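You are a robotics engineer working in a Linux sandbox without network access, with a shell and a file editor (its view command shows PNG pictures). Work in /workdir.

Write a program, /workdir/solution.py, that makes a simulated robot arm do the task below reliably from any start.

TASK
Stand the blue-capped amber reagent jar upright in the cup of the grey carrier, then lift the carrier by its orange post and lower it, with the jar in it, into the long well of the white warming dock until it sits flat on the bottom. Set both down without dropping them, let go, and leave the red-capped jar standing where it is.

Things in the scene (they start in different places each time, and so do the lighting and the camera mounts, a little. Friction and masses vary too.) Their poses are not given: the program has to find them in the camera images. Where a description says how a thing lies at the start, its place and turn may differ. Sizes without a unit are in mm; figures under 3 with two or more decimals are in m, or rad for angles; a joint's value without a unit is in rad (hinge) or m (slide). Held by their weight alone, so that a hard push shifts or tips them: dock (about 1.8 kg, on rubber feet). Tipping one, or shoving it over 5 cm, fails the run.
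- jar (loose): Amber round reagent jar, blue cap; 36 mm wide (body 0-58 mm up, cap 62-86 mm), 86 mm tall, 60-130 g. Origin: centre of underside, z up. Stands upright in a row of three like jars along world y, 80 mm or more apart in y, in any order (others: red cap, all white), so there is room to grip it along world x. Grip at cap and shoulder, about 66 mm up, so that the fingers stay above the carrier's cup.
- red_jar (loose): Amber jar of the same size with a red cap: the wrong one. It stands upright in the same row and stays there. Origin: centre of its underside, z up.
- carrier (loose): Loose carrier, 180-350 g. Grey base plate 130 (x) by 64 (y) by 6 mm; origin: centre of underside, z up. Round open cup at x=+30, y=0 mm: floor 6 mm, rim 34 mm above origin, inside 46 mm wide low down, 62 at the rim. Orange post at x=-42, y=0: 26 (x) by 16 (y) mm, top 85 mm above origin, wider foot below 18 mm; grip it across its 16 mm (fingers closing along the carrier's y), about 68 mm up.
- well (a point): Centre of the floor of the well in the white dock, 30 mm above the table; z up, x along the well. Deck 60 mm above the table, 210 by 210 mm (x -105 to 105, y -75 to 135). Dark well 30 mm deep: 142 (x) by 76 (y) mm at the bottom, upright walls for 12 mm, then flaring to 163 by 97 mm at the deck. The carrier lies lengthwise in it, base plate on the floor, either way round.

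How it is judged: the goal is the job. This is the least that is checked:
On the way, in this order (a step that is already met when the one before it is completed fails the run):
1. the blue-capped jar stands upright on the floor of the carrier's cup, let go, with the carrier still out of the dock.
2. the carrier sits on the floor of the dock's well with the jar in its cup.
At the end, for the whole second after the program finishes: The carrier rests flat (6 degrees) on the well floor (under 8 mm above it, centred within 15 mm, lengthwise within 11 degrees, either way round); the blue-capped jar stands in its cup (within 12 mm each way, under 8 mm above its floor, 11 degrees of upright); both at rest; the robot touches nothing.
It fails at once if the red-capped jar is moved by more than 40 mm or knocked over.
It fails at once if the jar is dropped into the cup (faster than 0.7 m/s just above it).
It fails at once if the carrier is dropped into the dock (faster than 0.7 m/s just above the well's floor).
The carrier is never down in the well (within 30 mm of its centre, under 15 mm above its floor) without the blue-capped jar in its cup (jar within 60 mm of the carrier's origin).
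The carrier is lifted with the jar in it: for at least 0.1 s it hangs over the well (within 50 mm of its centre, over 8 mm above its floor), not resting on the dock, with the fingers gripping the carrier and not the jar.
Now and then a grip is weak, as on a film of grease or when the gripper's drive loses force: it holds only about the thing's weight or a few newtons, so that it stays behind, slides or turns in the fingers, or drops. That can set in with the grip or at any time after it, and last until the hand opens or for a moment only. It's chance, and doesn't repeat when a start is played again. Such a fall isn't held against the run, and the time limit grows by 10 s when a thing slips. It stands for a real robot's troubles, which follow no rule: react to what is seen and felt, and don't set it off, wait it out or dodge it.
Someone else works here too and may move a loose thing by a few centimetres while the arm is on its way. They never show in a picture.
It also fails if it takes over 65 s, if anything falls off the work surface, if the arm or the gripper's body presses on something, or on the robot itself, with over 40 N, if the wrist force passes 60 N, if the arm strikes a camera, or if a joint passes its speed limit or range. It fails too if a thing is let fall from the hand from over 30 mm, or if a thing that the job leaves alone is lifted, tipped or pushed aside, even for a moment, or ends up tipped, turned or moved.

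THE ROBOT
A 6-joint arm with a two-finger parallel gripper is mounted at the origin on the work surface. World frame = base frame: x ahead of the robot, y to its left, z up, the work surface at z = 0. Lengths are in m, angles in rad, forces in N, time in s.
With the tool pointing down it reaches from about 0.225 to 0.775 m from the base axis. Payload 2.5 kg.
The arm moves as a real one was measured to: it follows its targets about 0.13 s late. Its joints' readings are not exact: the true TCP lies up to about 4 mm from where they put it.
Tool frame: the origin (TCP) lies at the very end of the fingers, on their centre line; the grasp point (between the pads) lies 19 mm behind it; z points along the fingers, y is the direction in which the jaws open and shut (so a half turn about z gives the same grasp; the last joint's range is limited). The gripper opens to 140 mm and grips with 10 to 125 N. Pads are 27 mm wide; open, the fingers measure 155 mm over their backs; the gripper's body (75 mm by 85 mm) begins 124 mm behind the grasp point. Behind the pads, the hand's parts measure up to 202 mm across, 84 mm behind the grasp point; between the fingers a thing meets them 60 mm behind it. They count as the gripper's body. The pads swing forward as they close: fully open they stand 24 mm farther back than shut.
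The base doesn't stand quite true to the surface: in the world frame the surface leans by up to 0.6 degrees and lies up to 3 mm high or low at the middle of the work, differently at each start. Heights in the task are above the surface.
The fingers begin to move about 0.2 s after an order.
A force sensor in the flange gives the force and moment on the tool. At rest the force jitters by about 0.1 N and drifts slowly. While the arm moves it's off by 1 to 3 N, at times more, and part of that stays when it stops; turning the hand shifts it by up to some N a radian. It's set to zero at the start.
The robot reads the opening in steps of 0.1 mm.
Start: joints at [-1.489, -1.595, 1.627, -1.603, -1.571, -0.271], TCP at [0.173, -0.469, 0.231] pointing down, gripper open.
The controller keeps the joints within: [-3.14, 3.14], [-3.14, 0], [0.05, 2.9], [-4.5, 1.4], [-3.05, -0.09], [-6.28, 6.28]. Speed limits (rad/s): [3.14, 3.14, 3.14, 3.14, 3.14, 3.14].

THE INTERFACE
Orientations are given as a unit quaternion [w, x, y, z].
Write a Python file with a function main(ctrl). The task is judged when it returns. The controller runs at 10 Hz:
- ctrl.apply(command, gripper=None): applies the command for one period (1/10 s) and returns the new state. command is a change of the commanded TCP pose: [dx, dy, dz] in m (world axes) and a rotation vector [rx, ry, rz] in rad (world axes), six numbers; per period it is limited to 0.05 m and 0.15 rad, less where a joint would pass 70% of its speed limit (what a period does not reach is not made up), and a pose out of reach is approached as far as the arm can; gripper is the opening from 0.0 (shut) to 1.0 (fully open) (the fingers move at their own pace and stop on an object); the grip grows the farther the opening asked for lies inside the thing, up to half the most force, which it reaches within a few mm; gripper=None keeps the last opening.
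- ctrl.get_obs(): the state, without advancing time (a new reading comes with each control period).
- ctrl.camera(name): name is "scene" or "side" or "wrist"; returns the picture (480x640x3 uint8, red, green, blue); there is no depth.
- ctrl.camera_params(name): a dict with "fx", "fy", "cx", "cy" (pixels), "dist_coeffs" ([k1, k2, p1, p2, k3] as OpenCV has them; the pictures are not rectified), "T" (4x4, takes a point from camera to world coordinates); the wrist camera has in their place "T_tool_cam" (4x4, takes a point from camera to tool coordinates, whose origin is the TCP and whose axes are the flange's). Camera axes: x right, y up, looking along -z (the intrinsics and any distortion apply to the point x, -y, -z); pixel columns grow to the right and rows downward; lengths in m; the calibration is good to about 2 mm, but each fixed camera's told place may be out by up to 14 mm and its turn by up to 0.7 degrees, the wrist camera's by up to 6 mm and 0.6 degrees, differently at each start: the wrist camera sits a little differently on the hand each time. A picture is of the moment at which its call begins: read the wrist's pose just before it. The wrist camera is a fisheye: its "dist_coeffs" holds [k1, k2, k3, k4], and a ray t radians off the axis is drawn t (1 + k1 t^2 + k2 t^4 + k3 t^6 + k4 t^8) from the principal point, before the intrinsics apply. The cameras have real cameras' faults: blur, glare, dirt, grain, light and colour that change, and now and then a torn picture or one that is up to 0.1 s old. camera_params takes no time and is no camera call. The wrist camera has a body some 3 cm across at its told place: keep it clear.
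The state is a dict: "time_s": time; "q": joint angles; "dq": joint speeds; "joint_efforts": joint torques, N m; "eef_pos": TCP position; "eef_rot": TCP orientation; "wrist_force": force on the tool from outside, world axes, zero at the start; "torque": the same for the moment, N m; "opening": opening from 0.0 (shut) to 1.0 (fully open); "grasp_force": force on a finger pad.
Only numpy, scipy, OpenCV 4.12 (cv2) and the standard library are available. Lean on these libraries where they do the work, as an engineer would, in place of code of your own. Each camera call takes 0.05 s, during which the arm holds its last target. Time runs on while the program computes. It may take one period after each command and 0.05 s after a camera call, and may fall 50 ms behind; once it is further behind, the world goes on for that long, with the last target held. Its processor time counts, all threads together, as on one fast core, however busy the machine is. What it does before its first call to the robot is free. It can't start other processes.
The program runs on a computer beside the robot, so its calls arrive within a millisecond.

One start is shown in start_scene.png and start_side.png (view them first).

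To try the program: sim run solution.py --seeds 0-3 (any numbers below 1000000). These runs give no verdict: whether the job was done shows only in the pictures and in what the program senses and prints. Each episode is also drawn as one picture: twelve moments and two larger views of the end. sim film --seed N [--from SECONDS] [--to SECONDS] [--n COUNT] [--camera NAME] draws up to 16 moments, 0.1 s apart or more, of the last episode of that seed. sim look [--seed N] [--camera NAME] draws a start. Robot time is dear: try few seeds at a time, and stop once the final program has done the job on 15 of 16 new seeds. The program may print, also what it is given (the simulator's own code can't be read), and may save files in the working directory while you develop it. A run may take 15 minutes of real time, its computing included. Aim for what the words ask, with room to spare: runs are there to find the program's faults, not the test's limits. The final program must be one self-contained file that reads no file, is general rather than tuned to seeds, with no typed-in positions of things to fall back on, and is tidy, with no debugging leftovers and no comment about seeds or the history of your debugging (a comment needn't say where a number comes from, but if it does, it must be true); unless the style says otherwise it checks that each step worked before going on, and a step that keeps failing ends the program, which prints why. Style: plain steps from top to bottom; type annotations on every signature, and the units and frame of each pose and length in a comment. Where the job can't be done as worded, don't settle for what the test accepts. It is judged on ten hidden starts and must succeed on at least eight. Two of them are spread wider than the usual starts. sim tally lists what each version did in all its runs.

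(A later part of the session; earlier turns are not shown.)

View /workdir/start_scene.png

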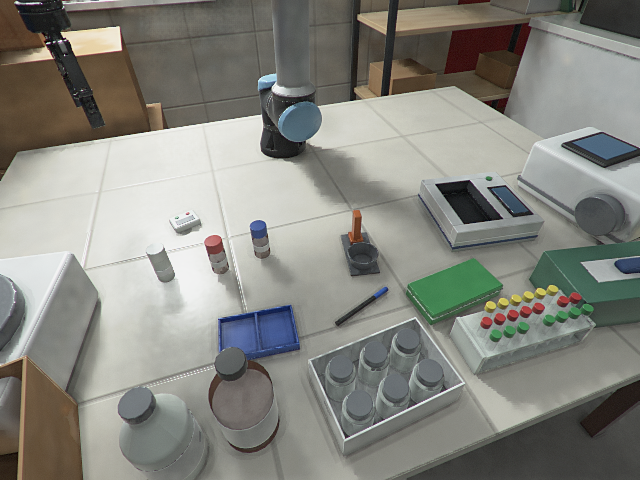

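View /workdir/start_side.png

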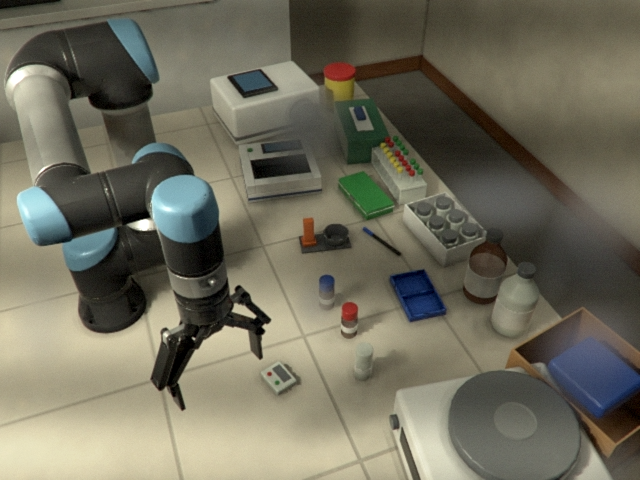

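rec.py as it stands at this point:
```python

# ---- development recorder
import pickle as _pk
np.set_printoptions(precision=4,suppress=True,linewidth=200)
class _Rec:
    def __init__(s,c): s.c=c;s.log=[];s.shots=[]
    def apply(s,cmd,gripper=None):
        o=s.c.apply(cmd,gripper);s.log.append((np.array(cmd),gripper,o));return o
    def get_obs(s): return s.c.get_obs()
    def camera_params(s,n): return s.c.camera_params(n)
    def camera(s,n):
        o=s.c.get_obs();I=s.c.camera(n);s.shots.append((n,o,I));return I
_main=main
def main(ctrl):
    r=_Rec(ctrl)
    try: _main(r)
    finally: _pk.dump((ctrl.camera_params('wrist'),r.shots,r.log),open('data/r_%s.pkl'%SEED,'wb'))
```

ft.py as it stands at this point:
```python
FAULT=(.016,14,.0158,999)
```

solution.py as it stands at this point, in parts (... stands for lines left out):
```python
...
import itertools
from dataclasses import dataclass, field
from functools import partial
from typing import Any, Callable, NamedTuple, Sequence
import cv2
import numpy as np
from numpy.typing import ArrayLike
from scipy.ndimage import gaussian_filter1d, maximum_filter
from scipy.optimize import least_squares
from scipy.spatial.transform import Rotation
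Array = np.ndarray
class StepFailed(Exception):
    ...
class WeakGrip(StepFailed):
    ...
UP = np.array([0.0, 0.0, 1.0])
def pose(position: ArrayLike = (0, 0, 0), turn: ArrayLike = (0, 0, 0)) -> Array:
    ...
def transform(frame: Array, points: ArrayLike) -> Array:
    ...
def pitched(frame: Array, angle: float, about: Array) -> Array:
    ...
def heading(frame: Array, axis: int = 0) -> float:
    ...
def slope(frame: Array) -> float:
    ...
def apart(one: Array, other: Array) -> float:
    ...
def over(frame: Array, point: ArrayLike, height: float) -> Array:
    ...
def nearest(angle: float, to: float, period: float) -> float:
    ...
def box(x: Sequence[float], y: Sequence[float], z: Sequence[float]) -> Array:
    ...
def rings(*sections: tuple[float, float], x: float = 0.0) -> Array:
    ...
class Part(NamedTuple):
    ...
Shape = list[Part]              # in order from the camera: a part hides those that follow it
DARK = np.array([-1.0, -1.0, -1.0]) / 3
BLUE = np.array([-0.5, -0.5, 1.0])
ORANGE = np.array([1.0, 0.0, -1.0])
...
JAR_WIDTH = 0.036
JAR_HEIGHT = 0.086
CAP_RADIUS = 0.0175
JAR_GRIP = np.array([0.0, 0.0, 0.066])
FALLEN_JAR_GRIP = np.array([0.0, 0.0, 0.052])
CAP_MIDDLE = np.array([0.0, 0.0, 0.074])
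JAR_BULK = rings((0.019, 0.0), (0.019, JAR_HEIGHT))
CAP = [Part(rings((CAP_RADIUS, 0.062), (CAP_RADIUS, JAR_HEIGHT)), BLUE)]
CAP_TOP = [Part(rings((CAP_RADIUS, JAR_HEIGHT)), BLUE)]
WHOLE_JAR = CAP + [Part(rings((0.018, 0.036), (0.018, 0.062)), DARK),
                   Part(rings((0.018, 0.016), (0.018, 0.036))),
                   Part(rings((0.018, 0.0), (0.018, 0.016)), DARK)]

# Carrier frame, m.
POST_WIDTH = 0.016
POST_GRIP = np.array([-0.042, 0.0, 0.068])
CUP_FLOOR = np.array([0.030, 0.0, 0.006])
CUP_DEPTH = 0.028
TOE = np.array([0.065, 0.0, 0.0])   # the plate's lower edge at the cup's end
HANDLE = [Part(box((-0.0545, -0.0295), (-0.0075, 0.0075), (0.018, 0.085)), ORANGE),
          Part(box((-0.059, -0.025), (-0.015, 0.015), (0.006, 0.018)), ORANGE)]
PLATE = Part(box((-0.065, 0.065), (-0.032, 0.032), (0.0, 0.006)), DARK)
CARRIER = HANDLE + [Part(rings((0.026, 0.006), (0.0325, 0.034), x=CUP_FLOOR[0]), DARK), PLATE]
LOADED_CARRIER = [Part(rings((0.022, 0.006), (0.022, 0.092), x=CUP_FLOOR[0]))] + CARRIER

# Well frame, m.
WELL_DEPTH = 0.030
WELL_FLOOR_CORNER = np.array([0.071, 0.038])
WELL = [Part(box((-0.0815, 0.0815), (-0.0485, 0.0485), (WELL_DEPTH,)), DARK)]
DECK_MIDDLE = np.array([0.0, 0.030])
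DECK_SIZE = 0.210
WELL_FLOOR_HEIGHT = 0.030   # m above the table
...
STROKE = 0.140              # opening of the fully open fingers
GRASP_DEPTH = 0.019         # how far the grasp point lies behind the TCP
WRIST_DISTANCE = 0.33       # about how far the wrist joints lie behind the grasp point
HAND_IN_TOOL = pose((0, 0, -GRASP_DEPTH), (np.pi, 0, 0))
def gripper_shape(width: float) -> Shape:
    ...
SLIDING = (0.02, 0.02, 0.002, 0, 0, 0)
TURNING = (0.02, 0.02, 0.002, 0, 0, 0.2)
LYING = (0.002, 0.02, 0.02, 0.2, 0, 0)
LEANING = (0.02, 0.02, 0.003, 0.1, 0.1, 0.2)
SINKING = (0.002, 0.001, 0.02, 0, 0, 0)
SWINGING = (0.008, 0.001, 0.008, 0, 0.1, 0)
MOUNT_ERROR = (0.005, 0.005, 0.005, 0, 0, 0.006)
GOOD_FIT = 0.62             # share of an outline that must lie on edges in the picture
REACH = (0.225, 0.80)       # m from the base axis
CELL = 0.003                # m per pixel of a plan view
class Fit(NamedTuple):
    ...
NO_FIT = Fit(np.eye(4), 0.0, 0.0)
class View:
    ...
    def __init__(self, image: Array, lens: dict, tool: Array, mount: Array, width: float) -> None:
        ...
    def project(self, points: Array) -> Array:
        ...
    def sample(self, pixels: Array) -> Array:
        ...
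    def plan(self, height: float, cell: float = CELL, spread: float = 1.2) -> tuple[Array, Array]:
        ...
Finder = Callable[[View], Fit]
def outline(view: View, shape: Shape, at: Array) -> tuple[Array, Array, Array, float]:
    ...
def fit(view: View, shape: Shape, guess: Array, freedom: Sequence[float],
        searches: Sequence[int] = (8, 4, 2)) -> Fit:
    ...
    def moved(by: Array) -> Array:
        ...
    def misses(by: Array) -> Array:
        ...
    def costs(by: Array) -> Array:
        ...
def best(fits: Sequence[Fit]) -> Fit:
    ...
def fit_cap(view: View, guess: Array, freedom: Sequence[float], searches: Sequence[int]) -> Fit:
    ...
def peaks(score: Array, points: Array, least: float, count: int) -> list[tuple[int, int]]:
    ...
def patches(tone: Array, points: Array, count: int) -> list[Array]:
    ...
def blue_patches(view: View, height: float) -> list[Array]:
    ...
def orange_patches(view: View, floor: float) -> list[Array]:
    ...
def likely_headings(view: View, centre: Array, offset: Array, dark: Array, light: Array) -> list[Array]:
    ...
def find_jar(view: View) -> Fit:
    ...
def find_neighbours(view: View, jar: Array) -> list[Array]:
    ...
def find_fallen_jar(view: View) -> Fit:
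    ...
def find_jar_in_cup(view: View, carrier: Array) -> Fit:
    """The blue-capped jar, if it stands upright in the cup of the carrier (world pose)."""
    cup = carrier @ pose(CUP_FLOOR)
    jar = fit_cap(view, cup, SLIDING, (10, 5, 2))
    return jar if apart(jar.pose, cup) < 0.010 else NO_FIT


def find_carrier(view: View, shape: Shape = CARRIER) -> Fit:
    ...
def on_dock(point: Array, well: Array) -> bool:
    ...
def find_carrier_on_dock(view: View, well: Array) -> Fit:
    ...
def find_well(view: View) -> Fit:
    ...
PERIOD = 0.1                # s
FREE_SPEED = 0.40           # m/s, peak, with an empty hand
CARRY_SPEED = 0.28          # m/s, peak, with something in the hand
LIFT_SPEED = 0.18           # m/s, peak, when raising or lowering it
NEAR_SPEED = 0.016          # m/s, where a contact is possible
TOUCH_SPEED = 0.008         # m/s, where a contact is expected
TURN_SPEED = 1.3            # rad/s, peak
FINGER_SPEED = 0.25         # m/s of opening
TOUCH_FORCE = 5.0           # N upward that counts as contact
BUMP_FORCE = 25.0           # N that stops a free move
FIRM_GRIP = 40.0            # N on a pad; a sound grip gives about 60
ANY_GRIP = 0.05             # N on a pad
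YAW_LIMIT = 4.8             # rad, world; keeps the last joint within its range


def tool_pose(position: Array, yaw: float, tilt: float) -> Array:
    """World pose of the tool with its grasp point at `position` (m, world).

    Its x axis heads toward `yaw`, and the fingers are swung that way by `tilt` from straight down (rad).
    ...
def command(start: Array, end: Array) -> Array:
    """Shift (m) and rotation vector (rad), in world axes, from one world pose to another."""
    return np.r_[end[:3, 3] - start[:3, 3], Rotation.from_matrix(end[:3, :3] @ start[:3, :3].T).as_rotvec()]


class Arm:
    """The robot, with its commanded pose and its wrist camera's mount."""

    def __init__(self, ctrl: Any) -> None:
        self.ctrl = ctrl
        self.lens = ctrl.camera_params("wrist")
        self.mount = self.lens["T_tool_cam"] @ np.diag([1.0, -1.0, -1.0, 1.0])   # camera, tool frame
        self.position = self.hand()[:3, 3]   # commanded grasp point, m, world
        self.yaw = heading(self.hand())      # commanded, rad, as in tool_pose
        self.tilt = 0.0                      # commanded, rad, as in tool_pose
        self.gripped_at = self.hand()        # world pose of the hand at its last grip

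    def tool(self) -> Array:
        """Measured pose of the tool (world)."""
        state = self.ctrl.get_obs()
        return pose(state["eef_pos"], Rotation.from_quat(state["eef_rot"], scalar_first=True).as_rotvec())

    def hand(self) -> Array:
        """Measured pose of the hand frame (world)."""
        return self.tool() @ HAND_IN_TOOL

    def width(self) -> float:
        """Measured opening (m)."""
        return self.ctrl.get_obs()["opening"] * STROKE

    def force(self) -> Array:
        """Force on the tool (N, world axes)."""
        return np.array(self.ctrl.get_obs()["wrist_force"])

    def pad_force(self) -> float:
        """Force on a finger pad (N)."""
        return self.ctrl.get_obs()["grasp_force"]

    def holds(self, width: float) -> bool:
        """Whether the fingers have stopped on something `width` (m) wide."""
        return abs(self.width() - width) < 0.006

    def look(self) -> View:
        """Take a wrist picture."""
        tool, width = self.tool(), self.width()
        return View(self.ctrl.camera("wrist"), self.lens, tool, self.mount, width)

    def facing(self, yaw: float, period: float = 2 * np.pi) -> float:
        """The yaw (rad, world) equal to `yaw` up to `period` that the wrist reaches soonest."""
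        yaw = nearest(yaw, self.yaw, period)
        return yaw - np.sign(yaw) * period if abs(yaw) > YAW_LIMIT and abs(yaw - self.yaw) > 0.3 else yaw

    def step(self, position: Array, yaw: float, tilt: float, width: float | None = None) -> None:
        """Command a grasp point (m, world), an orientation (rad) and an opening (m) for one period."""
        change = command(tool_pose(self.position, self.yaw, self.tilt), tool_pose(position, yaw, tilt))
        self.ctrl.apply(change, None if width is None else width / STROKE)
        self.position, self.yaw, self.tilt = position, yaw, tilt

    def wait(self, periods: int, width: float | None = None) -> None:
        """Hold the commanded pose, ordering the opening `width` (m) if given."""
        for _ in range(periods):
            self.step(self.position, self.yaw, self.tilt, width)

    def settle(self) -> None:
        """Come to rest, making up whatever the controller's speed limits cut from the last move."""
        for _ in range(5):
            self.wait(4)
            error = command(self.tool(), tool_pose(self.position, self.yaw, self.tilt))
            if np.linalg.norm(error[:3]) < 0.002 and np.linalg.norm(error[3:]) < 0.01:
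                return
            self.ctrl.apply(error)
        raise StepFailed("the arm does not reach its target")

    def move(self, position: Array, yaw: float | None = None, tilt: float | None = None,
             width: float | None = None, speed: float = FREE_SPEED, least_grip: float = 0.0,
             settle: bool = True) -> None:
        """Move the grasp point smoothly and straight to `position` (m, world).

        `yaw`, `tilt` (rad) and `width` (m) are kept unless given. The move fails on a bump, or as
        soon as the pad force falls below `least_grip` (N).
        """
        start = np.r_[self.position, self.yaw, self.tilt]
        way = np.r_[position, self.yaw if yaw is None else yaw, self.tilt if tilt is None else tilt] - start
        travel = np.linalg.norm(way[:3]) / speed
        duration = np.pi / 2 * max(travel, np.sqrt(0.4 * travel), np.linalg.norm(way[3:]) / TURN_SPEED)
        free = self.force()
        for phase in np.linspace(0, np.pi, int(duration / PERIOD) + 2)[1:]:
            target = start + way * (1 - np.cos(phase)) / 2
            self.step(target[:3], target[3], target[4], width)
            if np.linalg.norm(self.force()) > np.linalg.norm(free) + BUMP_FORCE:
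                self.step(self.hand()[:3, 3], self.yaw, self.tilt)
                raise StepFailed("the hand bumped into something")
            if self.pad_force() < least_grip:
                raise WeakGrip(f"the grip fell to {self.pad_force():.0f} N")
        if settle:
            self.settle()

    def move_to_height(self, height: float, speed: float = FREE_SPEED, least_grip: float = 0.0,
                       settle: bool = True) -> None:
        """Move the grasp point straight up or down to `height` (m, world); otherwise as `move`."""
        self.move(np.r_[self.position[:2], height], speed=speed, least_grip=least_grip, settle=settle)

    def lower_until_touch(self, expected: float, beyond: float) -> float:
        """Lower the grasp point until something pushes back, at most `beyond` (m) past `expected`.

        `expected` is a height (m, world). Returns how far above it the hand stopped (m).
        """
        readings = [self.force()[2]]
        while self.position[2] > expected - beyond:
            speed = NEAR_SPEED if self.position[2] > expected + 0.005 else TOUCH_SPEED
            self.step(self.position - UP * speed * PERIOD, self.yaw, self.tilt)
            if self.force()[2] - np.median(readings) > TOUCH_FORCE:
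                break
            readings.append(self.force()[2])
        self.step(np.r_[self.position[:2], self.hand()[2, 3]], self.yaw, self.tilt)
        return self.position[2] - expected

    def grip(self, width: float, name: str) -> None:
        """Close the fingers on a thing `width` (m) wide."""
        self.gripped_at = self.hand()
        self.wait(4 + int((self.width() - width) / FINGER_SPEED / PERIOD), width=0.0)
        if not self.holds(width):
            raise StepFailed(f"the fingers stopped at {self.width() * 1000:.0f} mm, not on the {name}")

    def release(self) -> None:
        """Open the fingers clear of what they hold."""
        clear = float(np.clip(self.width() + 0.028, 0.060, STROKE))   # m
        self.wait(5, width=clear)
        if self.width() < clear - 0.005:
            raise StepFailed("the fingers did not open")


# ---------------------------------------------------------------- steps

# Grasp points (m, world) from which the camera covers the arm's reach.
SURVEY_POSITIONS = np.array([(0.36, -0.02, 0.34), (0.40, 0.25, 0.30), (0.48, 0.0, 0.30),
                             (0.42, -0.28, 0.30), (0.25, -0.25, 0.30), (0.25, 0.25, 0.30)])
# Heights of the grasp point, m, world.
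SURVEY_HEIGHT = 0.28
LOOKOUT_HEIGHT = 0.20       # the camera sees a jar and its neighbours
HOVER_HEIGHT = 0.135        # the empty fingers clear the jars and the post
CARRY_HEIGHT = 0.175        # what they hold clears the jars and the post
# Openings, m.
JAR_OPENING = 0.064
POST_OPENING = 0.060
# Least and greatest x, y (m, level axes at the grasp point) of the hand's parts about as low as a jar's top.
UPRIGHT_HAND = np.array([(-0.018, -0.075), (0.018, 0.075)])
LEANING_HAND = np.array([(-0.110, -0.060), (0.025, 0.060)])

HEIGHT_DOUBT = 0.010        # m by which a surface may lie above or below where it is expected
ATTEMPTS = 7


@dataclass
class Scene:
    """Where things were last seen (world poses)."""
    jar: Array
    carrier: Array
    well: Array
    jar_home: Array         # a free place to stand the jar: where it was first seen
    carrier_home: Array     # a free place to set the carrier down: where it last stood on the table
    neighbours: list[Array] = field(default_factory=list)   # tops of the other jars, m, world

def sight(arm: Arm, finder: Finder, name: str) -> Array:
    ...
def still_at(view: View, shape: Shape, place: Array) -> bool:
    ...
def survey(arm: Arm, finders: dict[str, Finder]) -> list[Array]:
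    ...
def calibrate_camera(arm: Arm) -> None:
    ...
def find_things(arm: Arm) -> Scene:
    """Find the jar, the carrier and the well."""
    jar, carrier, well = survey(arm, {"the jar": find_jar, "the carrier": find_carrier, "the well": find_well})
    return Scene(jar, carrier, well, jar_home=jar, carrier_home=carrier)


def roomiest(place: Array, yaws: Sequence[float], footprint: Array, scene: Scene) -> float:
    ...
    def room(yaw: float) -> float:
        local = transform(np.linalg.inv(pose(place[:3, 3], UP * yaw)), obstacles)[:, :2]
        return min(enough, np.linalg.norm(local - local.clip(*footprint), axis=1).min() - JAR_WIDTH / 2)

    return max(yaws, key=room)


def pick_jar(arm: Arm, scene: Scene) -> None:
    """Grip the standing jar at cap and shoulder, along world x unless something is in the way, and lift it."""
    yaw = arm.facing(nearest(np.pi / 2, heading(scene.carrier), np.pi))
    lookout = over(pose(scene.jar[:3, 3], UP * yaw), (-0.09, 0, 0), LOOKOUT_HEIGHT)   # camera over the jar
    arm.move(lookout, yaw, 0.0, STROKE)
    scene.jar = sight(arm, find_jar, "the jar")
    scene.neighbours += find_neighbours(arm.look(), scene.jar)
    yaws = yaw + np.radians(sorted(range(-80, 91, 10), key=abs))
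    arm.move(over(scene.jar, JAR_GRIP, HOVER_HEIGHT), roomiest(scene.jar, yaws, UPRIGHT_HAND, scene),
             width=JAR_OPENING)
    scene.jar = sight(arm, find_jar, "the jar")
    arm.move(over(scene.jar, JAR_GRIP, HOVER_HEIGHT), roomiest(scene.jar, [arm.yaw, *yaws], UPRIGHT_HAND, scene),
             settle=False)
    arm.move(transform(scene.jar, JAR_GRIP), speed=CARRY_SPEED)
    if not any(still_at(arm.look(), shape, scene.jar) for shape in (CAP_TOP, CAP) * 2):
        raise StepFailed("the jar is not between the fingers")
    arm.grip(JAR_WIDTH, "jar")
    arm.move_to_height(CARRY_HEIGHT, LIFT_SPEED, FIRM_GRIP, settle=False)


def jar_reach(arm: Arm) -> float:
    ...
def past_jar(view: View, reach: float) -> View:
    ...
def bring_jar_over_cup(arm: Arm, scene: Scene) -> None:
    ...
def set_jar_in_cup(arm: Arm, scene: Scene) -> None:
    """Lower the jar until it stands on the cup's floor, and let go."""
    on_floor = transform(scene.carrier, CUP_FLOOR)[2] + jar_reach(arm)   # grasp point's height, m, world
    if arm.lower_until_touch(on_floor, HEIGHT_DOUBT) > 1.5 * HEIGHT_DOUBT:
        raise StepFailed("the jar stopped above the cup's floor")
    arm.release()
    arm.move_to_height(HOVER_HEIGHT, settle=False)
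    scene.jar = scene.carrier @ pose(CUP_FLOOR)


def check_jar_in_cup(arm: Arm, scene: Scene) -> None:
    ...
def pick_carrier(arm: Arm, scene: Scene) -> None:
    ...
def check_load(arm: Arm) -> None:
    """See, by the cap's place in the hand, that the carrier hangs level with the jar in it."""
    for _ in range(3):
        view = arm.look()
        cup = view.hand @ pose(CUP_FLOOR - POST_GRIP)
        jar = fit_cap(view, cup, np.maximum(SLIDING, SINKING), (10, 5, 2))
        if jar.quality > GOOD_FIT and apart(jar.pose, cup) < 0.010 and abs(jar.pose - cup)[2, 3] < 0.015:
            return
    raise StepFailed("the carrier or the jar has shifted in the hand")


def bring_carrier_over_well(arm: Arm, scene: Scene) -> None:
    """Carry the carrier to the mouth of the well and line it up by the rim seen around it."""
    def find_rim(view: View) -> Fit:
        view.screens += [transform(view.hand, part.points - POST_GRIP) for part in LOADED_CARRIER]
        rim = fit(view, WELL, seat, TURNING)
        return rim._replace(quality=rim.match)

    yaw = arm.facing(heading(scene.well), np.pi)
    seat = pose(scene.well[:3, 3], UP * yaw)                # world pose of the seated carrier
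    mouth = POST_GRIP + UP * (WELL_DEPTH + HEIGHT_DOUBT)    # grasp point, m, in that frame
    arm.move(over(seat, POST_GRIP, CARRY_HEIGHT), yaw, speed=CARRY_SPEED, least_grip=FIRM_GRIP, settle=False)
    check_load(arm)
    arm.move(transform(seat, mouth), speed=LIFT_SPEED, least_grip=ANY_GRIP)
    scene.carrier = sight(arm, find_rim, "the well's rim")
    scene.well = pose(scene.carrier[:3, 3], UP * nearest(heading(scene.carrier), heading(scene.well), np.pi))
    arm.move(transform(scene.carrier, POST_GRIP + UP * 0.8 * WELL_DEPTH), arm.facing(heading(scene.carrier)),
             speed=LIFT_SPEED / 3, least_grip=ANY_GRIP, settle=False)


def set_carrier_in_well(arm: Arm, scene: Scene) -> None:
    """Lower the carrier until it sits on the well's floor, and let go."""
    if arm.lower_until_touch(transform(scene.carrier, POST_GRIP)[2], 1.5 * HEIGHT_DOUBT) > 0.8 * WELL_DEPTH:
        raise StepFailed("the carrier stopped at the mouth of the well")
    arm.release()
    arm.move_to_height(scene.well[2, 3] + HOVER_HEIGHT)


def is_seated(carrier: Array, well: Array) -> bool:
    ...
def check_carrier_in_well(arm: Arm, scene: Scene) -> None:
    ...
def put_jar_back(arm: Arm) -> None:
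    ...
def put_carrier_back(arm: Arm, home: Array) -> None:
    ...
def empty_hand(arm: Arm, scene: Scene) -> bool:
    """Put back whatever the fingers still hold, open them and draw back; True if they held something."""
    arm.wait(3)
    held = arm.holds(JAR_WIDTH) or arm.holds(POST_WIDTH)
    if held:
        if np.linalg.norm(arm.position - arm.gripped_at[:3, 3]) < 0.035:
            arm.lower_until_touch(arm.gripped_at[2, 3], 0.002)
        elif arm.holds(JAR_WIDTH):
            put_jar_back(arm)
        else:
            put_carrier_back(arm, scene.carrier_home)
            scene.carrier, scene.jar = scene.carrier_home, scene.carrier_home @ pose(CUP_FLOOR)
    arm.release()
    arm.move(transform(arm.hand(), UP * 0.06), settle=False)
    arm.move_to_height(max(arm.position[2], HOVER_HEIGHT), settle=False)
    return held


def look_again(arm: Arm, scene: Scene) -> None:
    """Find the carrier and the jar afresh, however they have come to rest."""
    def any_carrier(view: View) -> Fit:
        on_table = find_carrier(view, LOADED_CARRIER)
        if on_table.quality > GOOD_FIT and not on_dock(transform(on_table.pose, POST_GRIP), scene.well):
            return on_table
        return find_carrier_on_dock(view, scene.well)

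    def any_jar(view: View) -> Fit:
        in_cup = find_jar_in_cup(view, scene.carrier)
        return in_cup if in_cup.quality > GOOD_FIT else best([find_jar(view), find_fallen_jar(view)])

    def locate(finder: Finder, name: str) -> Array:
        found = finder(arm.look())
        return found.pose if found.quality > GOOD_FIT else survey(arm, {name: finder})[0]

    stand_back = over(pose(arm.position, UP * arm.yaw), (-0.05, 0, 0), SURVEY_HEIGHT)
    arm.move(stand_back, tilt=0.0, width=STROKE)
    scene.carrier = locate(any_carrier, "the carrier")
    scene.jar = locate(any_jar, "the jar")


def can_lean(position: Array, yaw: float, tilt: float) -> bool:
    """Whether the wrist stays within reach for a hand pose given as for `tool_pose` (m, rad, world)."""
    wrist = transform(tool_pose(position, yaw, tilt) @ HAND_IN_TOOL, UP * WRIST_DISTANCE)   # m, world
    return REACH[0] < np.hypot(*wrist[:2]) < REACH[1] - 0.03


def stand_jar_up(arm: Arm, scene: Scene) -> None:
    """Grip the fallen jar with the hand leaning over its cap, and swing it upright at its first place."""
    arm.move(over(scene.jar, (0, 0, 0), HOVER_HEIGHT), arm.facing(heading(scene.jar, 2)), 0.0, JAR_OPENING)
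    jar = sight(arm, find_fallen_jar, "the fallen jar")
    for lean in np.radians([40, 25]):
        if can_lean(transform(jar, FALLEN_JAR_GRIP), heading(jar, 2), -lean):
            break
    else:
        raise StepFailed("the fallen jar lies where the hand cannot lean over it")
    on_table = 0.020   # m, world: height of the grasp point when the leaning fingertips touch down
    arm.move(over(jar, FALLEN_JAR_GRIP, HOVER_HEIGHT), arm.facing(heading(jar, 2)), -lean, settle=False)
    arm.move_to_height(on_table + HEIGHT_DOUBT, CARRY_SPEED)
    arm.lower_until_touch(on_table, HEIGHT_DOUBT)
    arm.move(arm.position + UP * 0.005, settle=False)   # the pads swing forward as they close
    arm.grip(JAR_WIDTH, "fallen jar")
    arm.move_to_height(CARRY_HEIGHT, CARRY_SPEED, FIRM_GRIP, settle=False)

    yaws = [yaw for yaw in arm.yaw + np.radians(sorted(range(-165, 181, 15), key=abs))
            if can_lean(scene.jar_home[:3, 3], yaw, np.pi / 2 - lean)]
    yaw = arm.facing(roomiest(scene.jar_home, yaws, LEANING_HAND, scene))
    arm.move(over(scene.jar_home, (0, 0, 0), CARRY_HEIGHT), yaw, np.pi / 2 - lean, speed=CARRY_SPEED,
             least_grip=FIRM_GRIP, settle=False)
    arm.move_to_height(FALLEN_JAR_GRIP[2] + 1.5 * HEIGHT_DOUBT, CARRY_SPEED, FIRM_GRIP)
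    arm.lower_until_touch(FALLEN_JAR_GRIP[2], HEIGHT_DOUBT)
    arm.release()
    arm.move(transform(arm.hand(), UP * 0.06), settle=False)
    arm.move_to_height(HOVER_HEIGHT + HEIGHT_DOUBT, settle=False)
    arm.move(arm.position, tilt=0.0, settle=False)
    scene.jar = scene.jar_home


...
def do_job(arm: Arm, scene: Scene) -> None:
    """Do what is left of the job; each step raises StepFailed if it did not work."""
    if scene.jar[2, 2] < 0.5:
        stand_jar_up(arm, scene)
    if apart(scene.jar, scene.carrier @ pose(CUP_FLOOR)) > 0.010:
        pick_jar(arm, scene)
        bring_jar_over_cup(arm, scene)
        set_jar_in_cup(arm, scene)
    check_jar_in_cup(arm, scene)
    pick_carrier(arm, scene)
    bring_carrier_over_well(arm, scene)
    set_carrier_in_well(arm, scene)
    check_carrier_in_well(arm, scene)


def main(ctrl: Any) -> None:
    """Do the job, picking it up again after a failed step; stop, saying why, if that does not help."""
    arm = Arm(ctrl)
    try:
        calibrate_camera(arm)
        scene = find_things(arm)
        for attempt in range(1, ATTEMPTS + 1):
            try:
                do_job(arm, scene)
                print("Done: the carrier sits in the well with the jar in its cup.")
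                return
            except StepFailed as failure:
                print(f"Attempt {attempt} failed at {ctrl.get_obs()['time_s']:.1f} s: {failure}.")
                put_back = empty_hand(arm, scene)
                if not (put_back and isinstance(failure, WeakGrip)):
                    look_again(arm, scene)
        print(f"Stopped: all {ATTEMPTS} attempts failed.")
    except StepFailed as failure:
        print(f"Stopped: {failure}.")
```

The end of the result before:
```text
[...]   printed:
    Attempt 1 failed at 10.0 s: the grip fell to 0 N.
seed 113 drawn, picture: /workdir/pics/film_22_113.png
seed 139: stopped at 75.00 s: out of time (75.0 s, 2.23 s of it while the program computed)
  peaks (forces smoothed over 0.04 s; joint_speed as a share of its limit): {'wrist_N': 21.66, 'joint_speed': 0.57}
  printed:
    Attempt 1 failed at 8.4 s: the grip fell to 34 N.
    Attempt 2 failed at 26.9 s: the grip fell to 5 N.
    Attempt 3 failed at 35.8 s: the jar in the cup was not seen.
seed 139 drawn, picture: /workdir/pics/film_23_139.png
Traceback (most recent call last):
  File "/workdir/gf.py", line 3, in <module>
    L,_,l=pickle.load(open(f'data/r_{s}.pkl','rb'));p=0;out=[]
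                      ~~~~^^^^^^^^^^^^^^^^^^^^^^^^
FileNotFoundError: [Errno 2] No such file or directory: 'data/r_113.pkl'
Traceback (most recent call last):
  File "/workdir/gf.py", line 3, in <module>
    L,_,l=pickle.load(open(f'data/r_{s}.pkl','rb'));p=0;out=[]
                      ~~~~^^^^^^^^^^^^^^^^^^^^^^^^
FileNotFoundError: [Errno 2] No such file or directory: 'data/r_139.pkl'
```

```bash
cd /workdir; a=$(sim film --seed 113 --from 9.5 --to 29.4 --n 16 --camera side | grep -o '/workdir.*png'); cp $a z.png; a=$(sim film --seed 139 --from 26.5 --to 60 --n 16 --camera side| grep -o '/workdir.*png'); cp $a z2.png
```

View /workdir/z.png

View /workdir/pics/film_22_113.png

View /workdir/z2.png

View /workdir/pics/film_23_139.png

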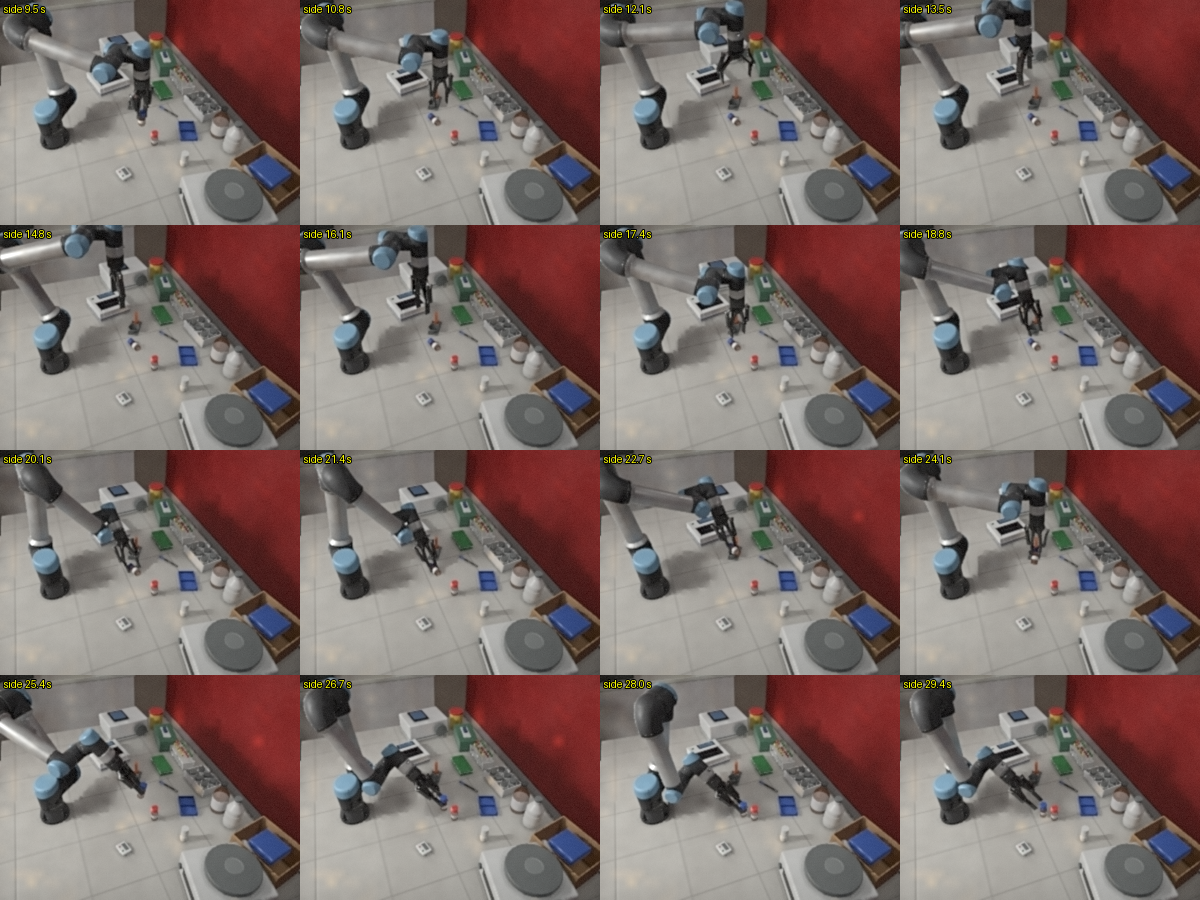

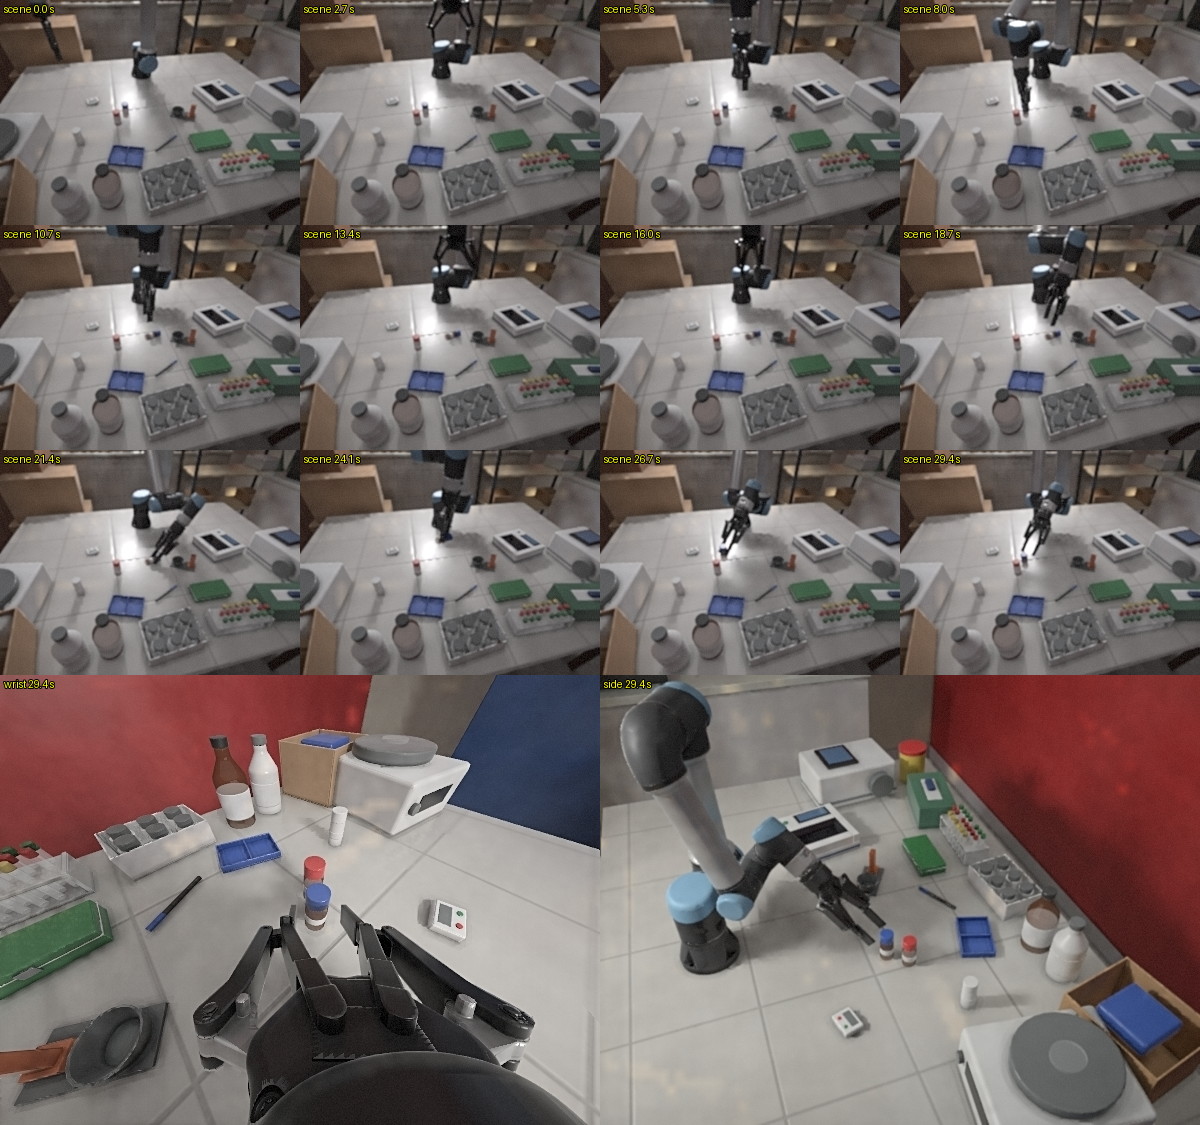

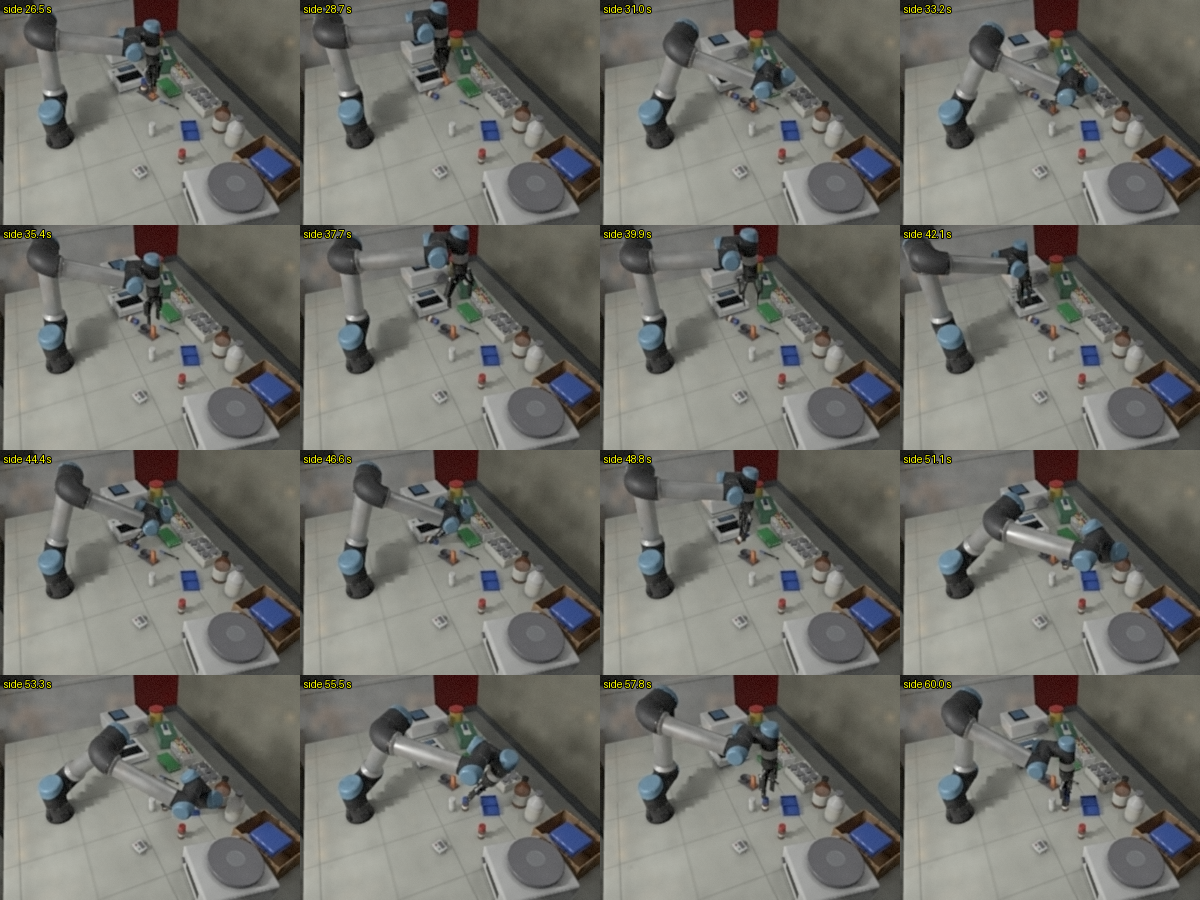

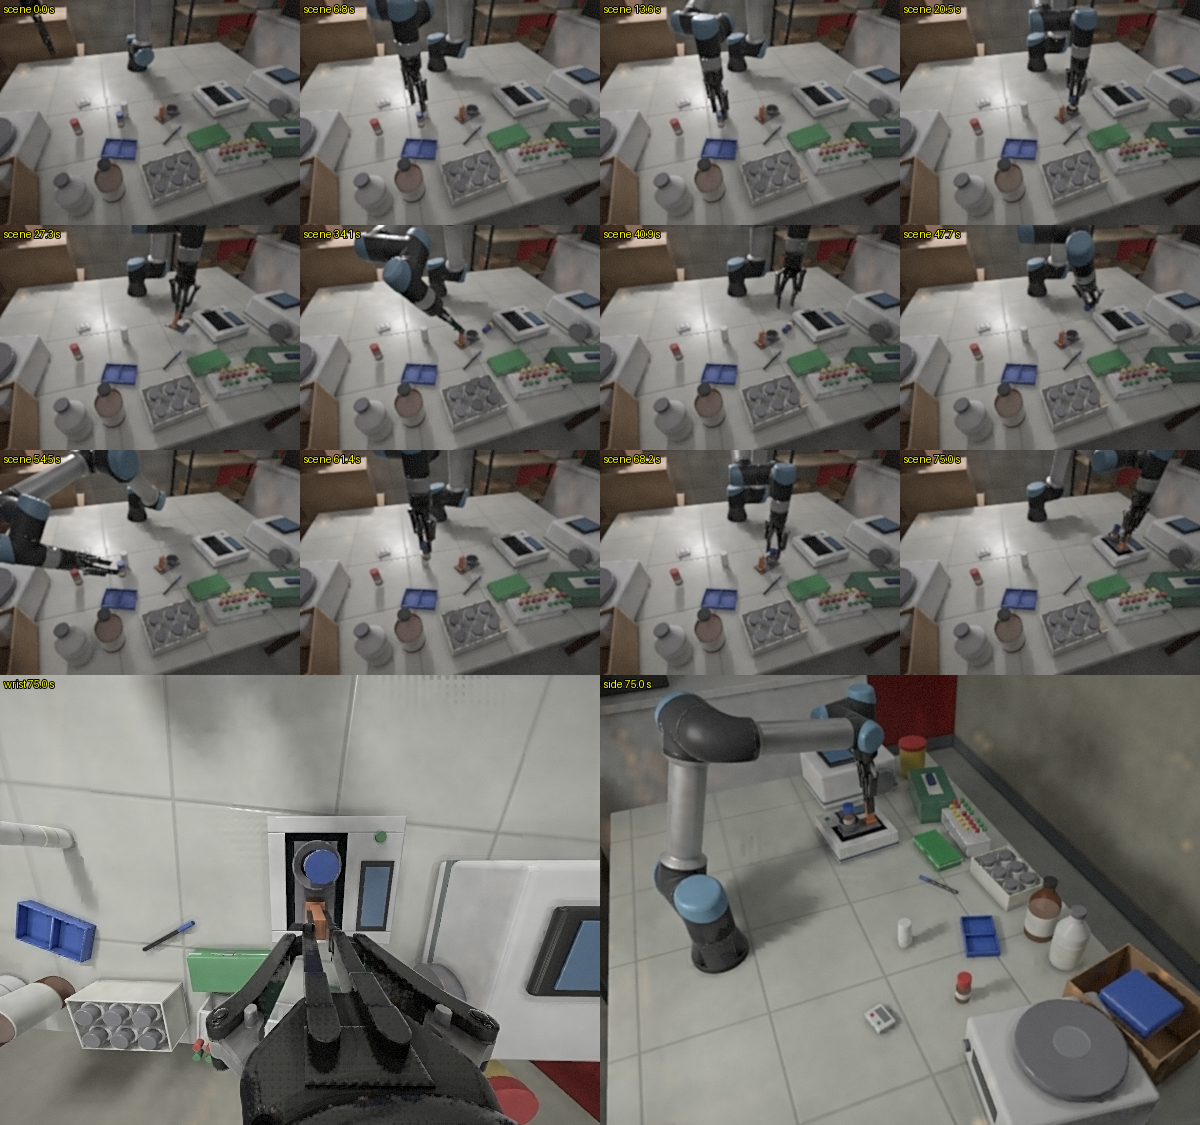

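```bash
cd /workdir; python3 - <<'E'
s=open('solution.py').read()
def R(a,b):
    global s
    assert s.count(a)==1,(s.count(a),a)
    s=s.replace(a,b)
a=s.index("def pick_jar");b=s.index("    yaws = yaw + np.radians(sorted(range(-80")
s=s[:a]+'''def along_x(arm: Arm, scene: Scene) -> float:
    """Of the two yaws (rad, world) at which the fingers close along x, the one nearer the carrier's."""
    return arm.facing(nearest(np.pi / 2, heading(scene.carrier), np.pi))


def look_around_jar(arm: Arm, scene: Scene) -> None:
    """With the camera straight over the standing jar, note the jars around it."""
    yaw = along_x(arm, scene)
    arm.move(over(pose(scene.jar[:3, 3], UP * yaw), (-0.09, 0, 0), LOOKOUT_HEIGHT), yaw, 0.0, STROKE)
    scene.jar = scene.jar_home = sight(arm, find_jar, "the jar")
    scene.neighbours = find_neighbours(arm.look(), scene.jar)


def pick_jar(arm: Arm, scene: Scene) -> None:
    """Grip the standing jar at cap and shoulder, along x unless something is in the way, and lift it."""
'''+s[b:]
R('''    yaws = yaw + np.radians(sorted(range(-80, 91, 10), key=abs))
    arm.move(over(scene.jar, JAR_GRIP, HOVER_HEIGHT), roomiest(scene.jar, yaws, UPRIGHT_HAND, scene),
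             width=JAR_OPENING)
    scene.jar = sight(arm, find_jar, "the jar")
    arm.move(over(scene.jar, JAR_GRIP, HOVER_HEIGHT), roomiest(scene.jar, [arm.yaw, *yaws], UPRIGHT_HAND, scene),
             settle=False)
''','''    yaws = along_x(arm, scene) + np.radians(sorted(range(-80, 91, 10), key=abs))
    yaw = arm.facing(roomiest(scene.jar, yaws, UPRIGHT_HAND, scene))
    arm.move(over(scene.jar, JAR_GRIP, HOVER_HEIGHT), yaw, 0.0, JAR_OPENING)
    scene.jar = sight(arm, find_jar, "the jar")
    yaw = arm.facing(roomiest(scene.jar, [yaw, *yaws], UPRIGHT_HAND, scene), np.pi)
    arm.move(over(scene.jar, JAR_GRIP, HOVER_HEIGHT), yaw, settle=False)
''')
R('''    jar_home: Array         # a free place to stand the jar: where it was first seen
    carrier_home: Array     # a free place to set the carrier down: where it last stood on the table
    neighbours: list[Array] = field(default_factory=list)   # tops of the other jars, m, world
''','''    carrier_home: Array             # where the carrier last stood on the table
    jar_home: Array | None = None   # where the jar stood when its neighbours were noted
    neighbours: list[Array] = field(default_factory=list)   # their tops, m, world

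    def jar_is_down(self) -> bool:
        """Whether the jar lies on its side."""
        return self.jar[2, 2] < 0.5

    def jar_is_in_cup(self) -> bool:
        """Whether the jar stands in the carrier's cup."""
        return apart(self.jar, self.carrier @ pose(CUP_FLOOR)) < CUP_PLAY
''')
R("jar_home=jar, ","")
R("CUP_DEPTH = 0.028\n","CUP_DEPTH = 0.028\nCUP_PLAY = 0.010                    # how far off centre a jar that stands in the cup may appear\n")
R("return jar if apart(jar.pose, cup) < 0.010","return jar if apart(jar.pose, cup) < CUP_PLAY")
R("apart(jar.pose, cup) < 0.010 and","apart(jar.pose, cup) < CUP_PLAY and")
R('''    if scene.jar[2, 2] < 0.5:
        stand_jar_up(arm, scene)
    if apart(scene.jar, scene.carrier @ pose(CUP_FLOOR)) > 0.010:
''','''    if scene.jar_is_down():
        stand_jar_up(arm, scene)
    if not scene.jar_is_in_cup():
        if scene.jar_home is None or apart(scene.jar, scene.jar_home) > 0.05:
            look_around_jar(arm, scene)
''')
R('''    arm.release()
    arm.move(transform(arm.hand(), UP * 0.06), settle=False)
    arm.move_to_height(max(arm.position[2], HOVER_HEIGHT), settle=False)
''','''    arm.release()
    arm.move_to_height(max(arm.position[2] + 0.05, HOVER_HEIGHT), settle=False)
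''')
R('''    arm.move(transform(arm.hand(), UP * 0.06), settle=False)
    arm.move_to_height(HOVER_HEIGHT + HEIGHT_DOUBT, settle=False)
    arm.move(arm.position, tilt=0.0, settle=False)
''','''    arm.move_to_height(HOVER_HEIGHT, settle=False)
''')
R('''def look_again(arm: Arm, scene: Scene) -> None:
    """Find the carrier and the jar afresh, however they have come to rest."""''','''def look_again(arm: Arm, scene: Scene, carrier_too: bool) -> None:
    """Find the jar afresh, standing or lying, and if asked the carrier, on the table or on the dock."""''')
R('''    scene.carrier = locate(any_carrier''','''    if carrier_too:
        scene.carrier = locate(any_carrier''')
R('''                put_back = empty_hand(arm, scene)
                if not (put_back and isinstance(failure, WeakGrip)):
                    look_again(arm, scene)
''','''                recover(arm, scene, failure)
''')
R('''def main(''','''def recover(arm: Arm, scene: Scene, failure: StepFailed) -> None:
    """After a failed step, empty the hand and find again whatever may have moved."""
    put_back = empty_hand(arm, scene)
    if not isinstance(failure, WeakGrip):
        look_again(arm, scene, carrier_too=True)
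    elif not put_back:
        look_again(arm, scene, carrier_too=scene.jar_is_in_cup())


def main(''')
R('''    scene.carrier = sight(arm, find_rim, "the well's rim")
''','''    scene.carrier = sight(arm, find_rim, "the well's rim")
    scene.jar = scene.carrier @ pose(CUP_FLOOR)
''')
a=s.index("def can_lean");b=s.index("def stand_jar_up")
s=s[:a]+'''def wrist_place(position: Array, yaw: float, tilt: float) -> Array:
    """World pose of the wrist for a hand pose given as for `tool_pose` (m, rad, world)."""
    return tool_pose(position, yaw, tilt) @ HAND_IN_TOOL @ pose(UP * WRIST_DISTANCE)


def can_lean(position: Array, yaw: float, tilt: float) -> bool:
    """Whether the arm neither folds onto itself nor overreaches for such a hand pose (m, rad, world)."""
    return WRIST_REACH[0] < np.hypot(*wrist_place(position, yaw, tilt)[:2, 3]) < WRIST_REACH[1]


'''+s[b:]
R("YAW_LIMIT = 4.8 ","WRIST_REACH = (0.29, 0.82)  # m from the base axis, with the hand leaning\nYAW_LIMIT = 4.8 ")
R('''    yaws = [yaw for yaw in arm.yaw + np.radians(sorted(range(-165, 181, 15), key=abs))
            if can_lean(scene.jar_home[:3, 3], yaw, np.pi / 2 - lean)]
    yaw = arm.facing(roomiest(scene.jar_home, yaws, LEANING_HAND, scene))
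    arm.move(over(scene.jar_home, (0, 0, 0), CARRY_HEIGHT), yaw, np.pi / 2 - lean, speed=CARRY_SPEED,
             least_grip=FIRM_GRIP, settle=False)
''','''    # The wrist comes down low, so it is kept toward the carrier, away from the tall things around the work.
    home = pose(over(jar, FALLEN_JAR_GRIP, 0.0)) if scene.jar_home is None else scene.jar_home
    tilt = np.pi / 2 - lean
    yaws = [yaw for yaw in np.radians(np.arange(0, 360, 15)) if can_lean(home[:3, 3], yaw, tilt)]
    yaws.sort(key=lambda yaw: apart(wrist_place(home[:3, 3], yaw, tilt), scene.carrier_home))
    arm.move(over(home, (0, 0, 0), CARRY_HEIGHT), arm.facing(roomiest(home, yaws, LEANING_HAND, scene)), tilt,
             speed=CARRY_SPEED, least_grip=FIRM_GRIP, settle=False)
''')
R("    scene.jar = scene.jar_home\n","    scene.jar = home\n")
R("and swing it upright at its first place.","and swing it upright where it stood.")
open('solution.py','w').write(s)
r=open('rec.py').read()
r=r.replace("s.log.append((np.array(cmd),gripper,o));return o","s.log.append((np.array(cmd),gripper,o))\n        if len(s.log)%60==0: _pk.dump((s.c.camera_params('wrist'),s.shots,s.log),open('data/r_%s.pkl'%SEED,'wb'))\n        return o")
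open('rec.py','w').write(r)
E
. f.sh; f 113 "(.036,16,.045,3)"; f 139 "(.016,14,.0158,999)"; f 125 "(.016,30,.025,3)"; f 158 "(.016,14,.0158,1)"
```

```text
seed 113: ran (51.57 s, 1.37 s of it while the program computed)
  peaks (forces smoothed over 0.04 s; joint_speed as a share of its limit): {'wrist_N': 23.61, 'joint_speed': 0.57}
  printed:
    Attempt 1 failed at 10.0 s: the grip fell to 0 N.
    Done: the carrier sits in the well with the jar in its cup.
seed 113 drawn, picture: /workdir/pics/film_24_113.png
113 8.1s:62N w33.7 z48 | 10.0s:0N w44.9 z156 | 18.9s:5N w64.1 z9 | 18.9s:10N w64.1 z9 | 19.1s:2N w64.1 z9 | 19.6s:62N w32.4 z14 | 27.1s:0N w54.7 z43 | 31.2s:62N w33.7 z48 | 39.8s:0N w56.1 z55 | 42.9s:62N w14.4 z50 | 49.1s:0N w36.7 z81
seed 139: ran (78.58 s, 2.33 s of it while the program computed)
  peaks (forces smoothed over 0.04 s; joint_speed as a share of its limit): {'wrist_N': 21.45, 'joint_speed': 0.47}
  printed:
    Attempt 1 failed at 21.2 s: the grip fell to 5 N.
    Attempt 2 failed at 29.6 s: the jar in the cup was not seen.
    Attempt 3 failed at 40.2 s: the grip fell to 20 N.
    Done: the carrier sits in the well with the jar in its cup.
seed 139 drawn, picture: /workdir/pics/film_25_139.png
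139 8.2s:62N w33.7 z46 | 16.4s:0N w56.2 z53 | 19.5s:62N w14.2 z49 | 21.2s:5N w15.8 z156 | 27.0s:0N w38.2 z63 | 39.3s:8N w64.1 z10 | 39.5s:2N w64.0 z10 | 40.0s:62N w32.4 z15 | 40.2s:20N w34.5 z16 | 40.3s:16N w34.7 z18 | 41.6s:13N w35.0 z13 | 41.7s:0N w57.5 z13 | 46.6s:8N w64.1 z10 | 46.8s:2N w64.0 z10 | 47.3s:62N w32.4 z15 | 54.4s:0N w54.7 z40 | 58.8s:62N w33.7 z47 | 66.7s:0N w56.1 z54 | 69.8s:62N w14.2 z49 | 76.2s:0N w36.6 z84
seed 125: ran (43.03 s, 3.57 s of it while the program computed)
  peaks (forces smoothed over 0.04 s; joint_speed as a share of its limit): {'wrist_N': 13.87, 'joint_speed': 0.52}; upsets: ['jar was moved 32 mm at 4.3 s']
  printed:
    Attempt 1 failed at 24.2 s: the grip fell to 0 N.
    Stopped: could not find the carrier.
seed 125 drawn, picture: /workdir/pics/film_26_125.png
125 8.1s:62N w33.7 z47 | 17.9s:0N w56.1 z52 | 20.9s:62N w14.2 z48 | 24.2s:0N w25.0 z156
seed 158: ran (37.78 s, 0.88 s of it while the program computed)
  peaks (forces smoothed over 0.04 s; joint_speed as a share of its limit): {'wrist_N': 20.49, 'joint_speed': 0.36}; upsets: ['jar was moved 27 mm at 4.7 s']
  printed:
    Attempt 1 failed at 22.6 s: the grip fell to 5 N.
    Done: the carrier sits in the well with the jar in its cup.
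seed 158 drawn, picture: /workdir/pics/film_27_158.png
158 8.5s:62N w33.7 z48 | 17.9s:0N w56.1 z52 | 20.9s:62N w14.2 z49 | 22.6s:5N w15.8 z156 | 22.7s:63N w14.1 z156 | 26.6s:0N w36.5 z50 | 29.4s:62N w14.2 z49 | 35.3s:0N w36.6 z79
```

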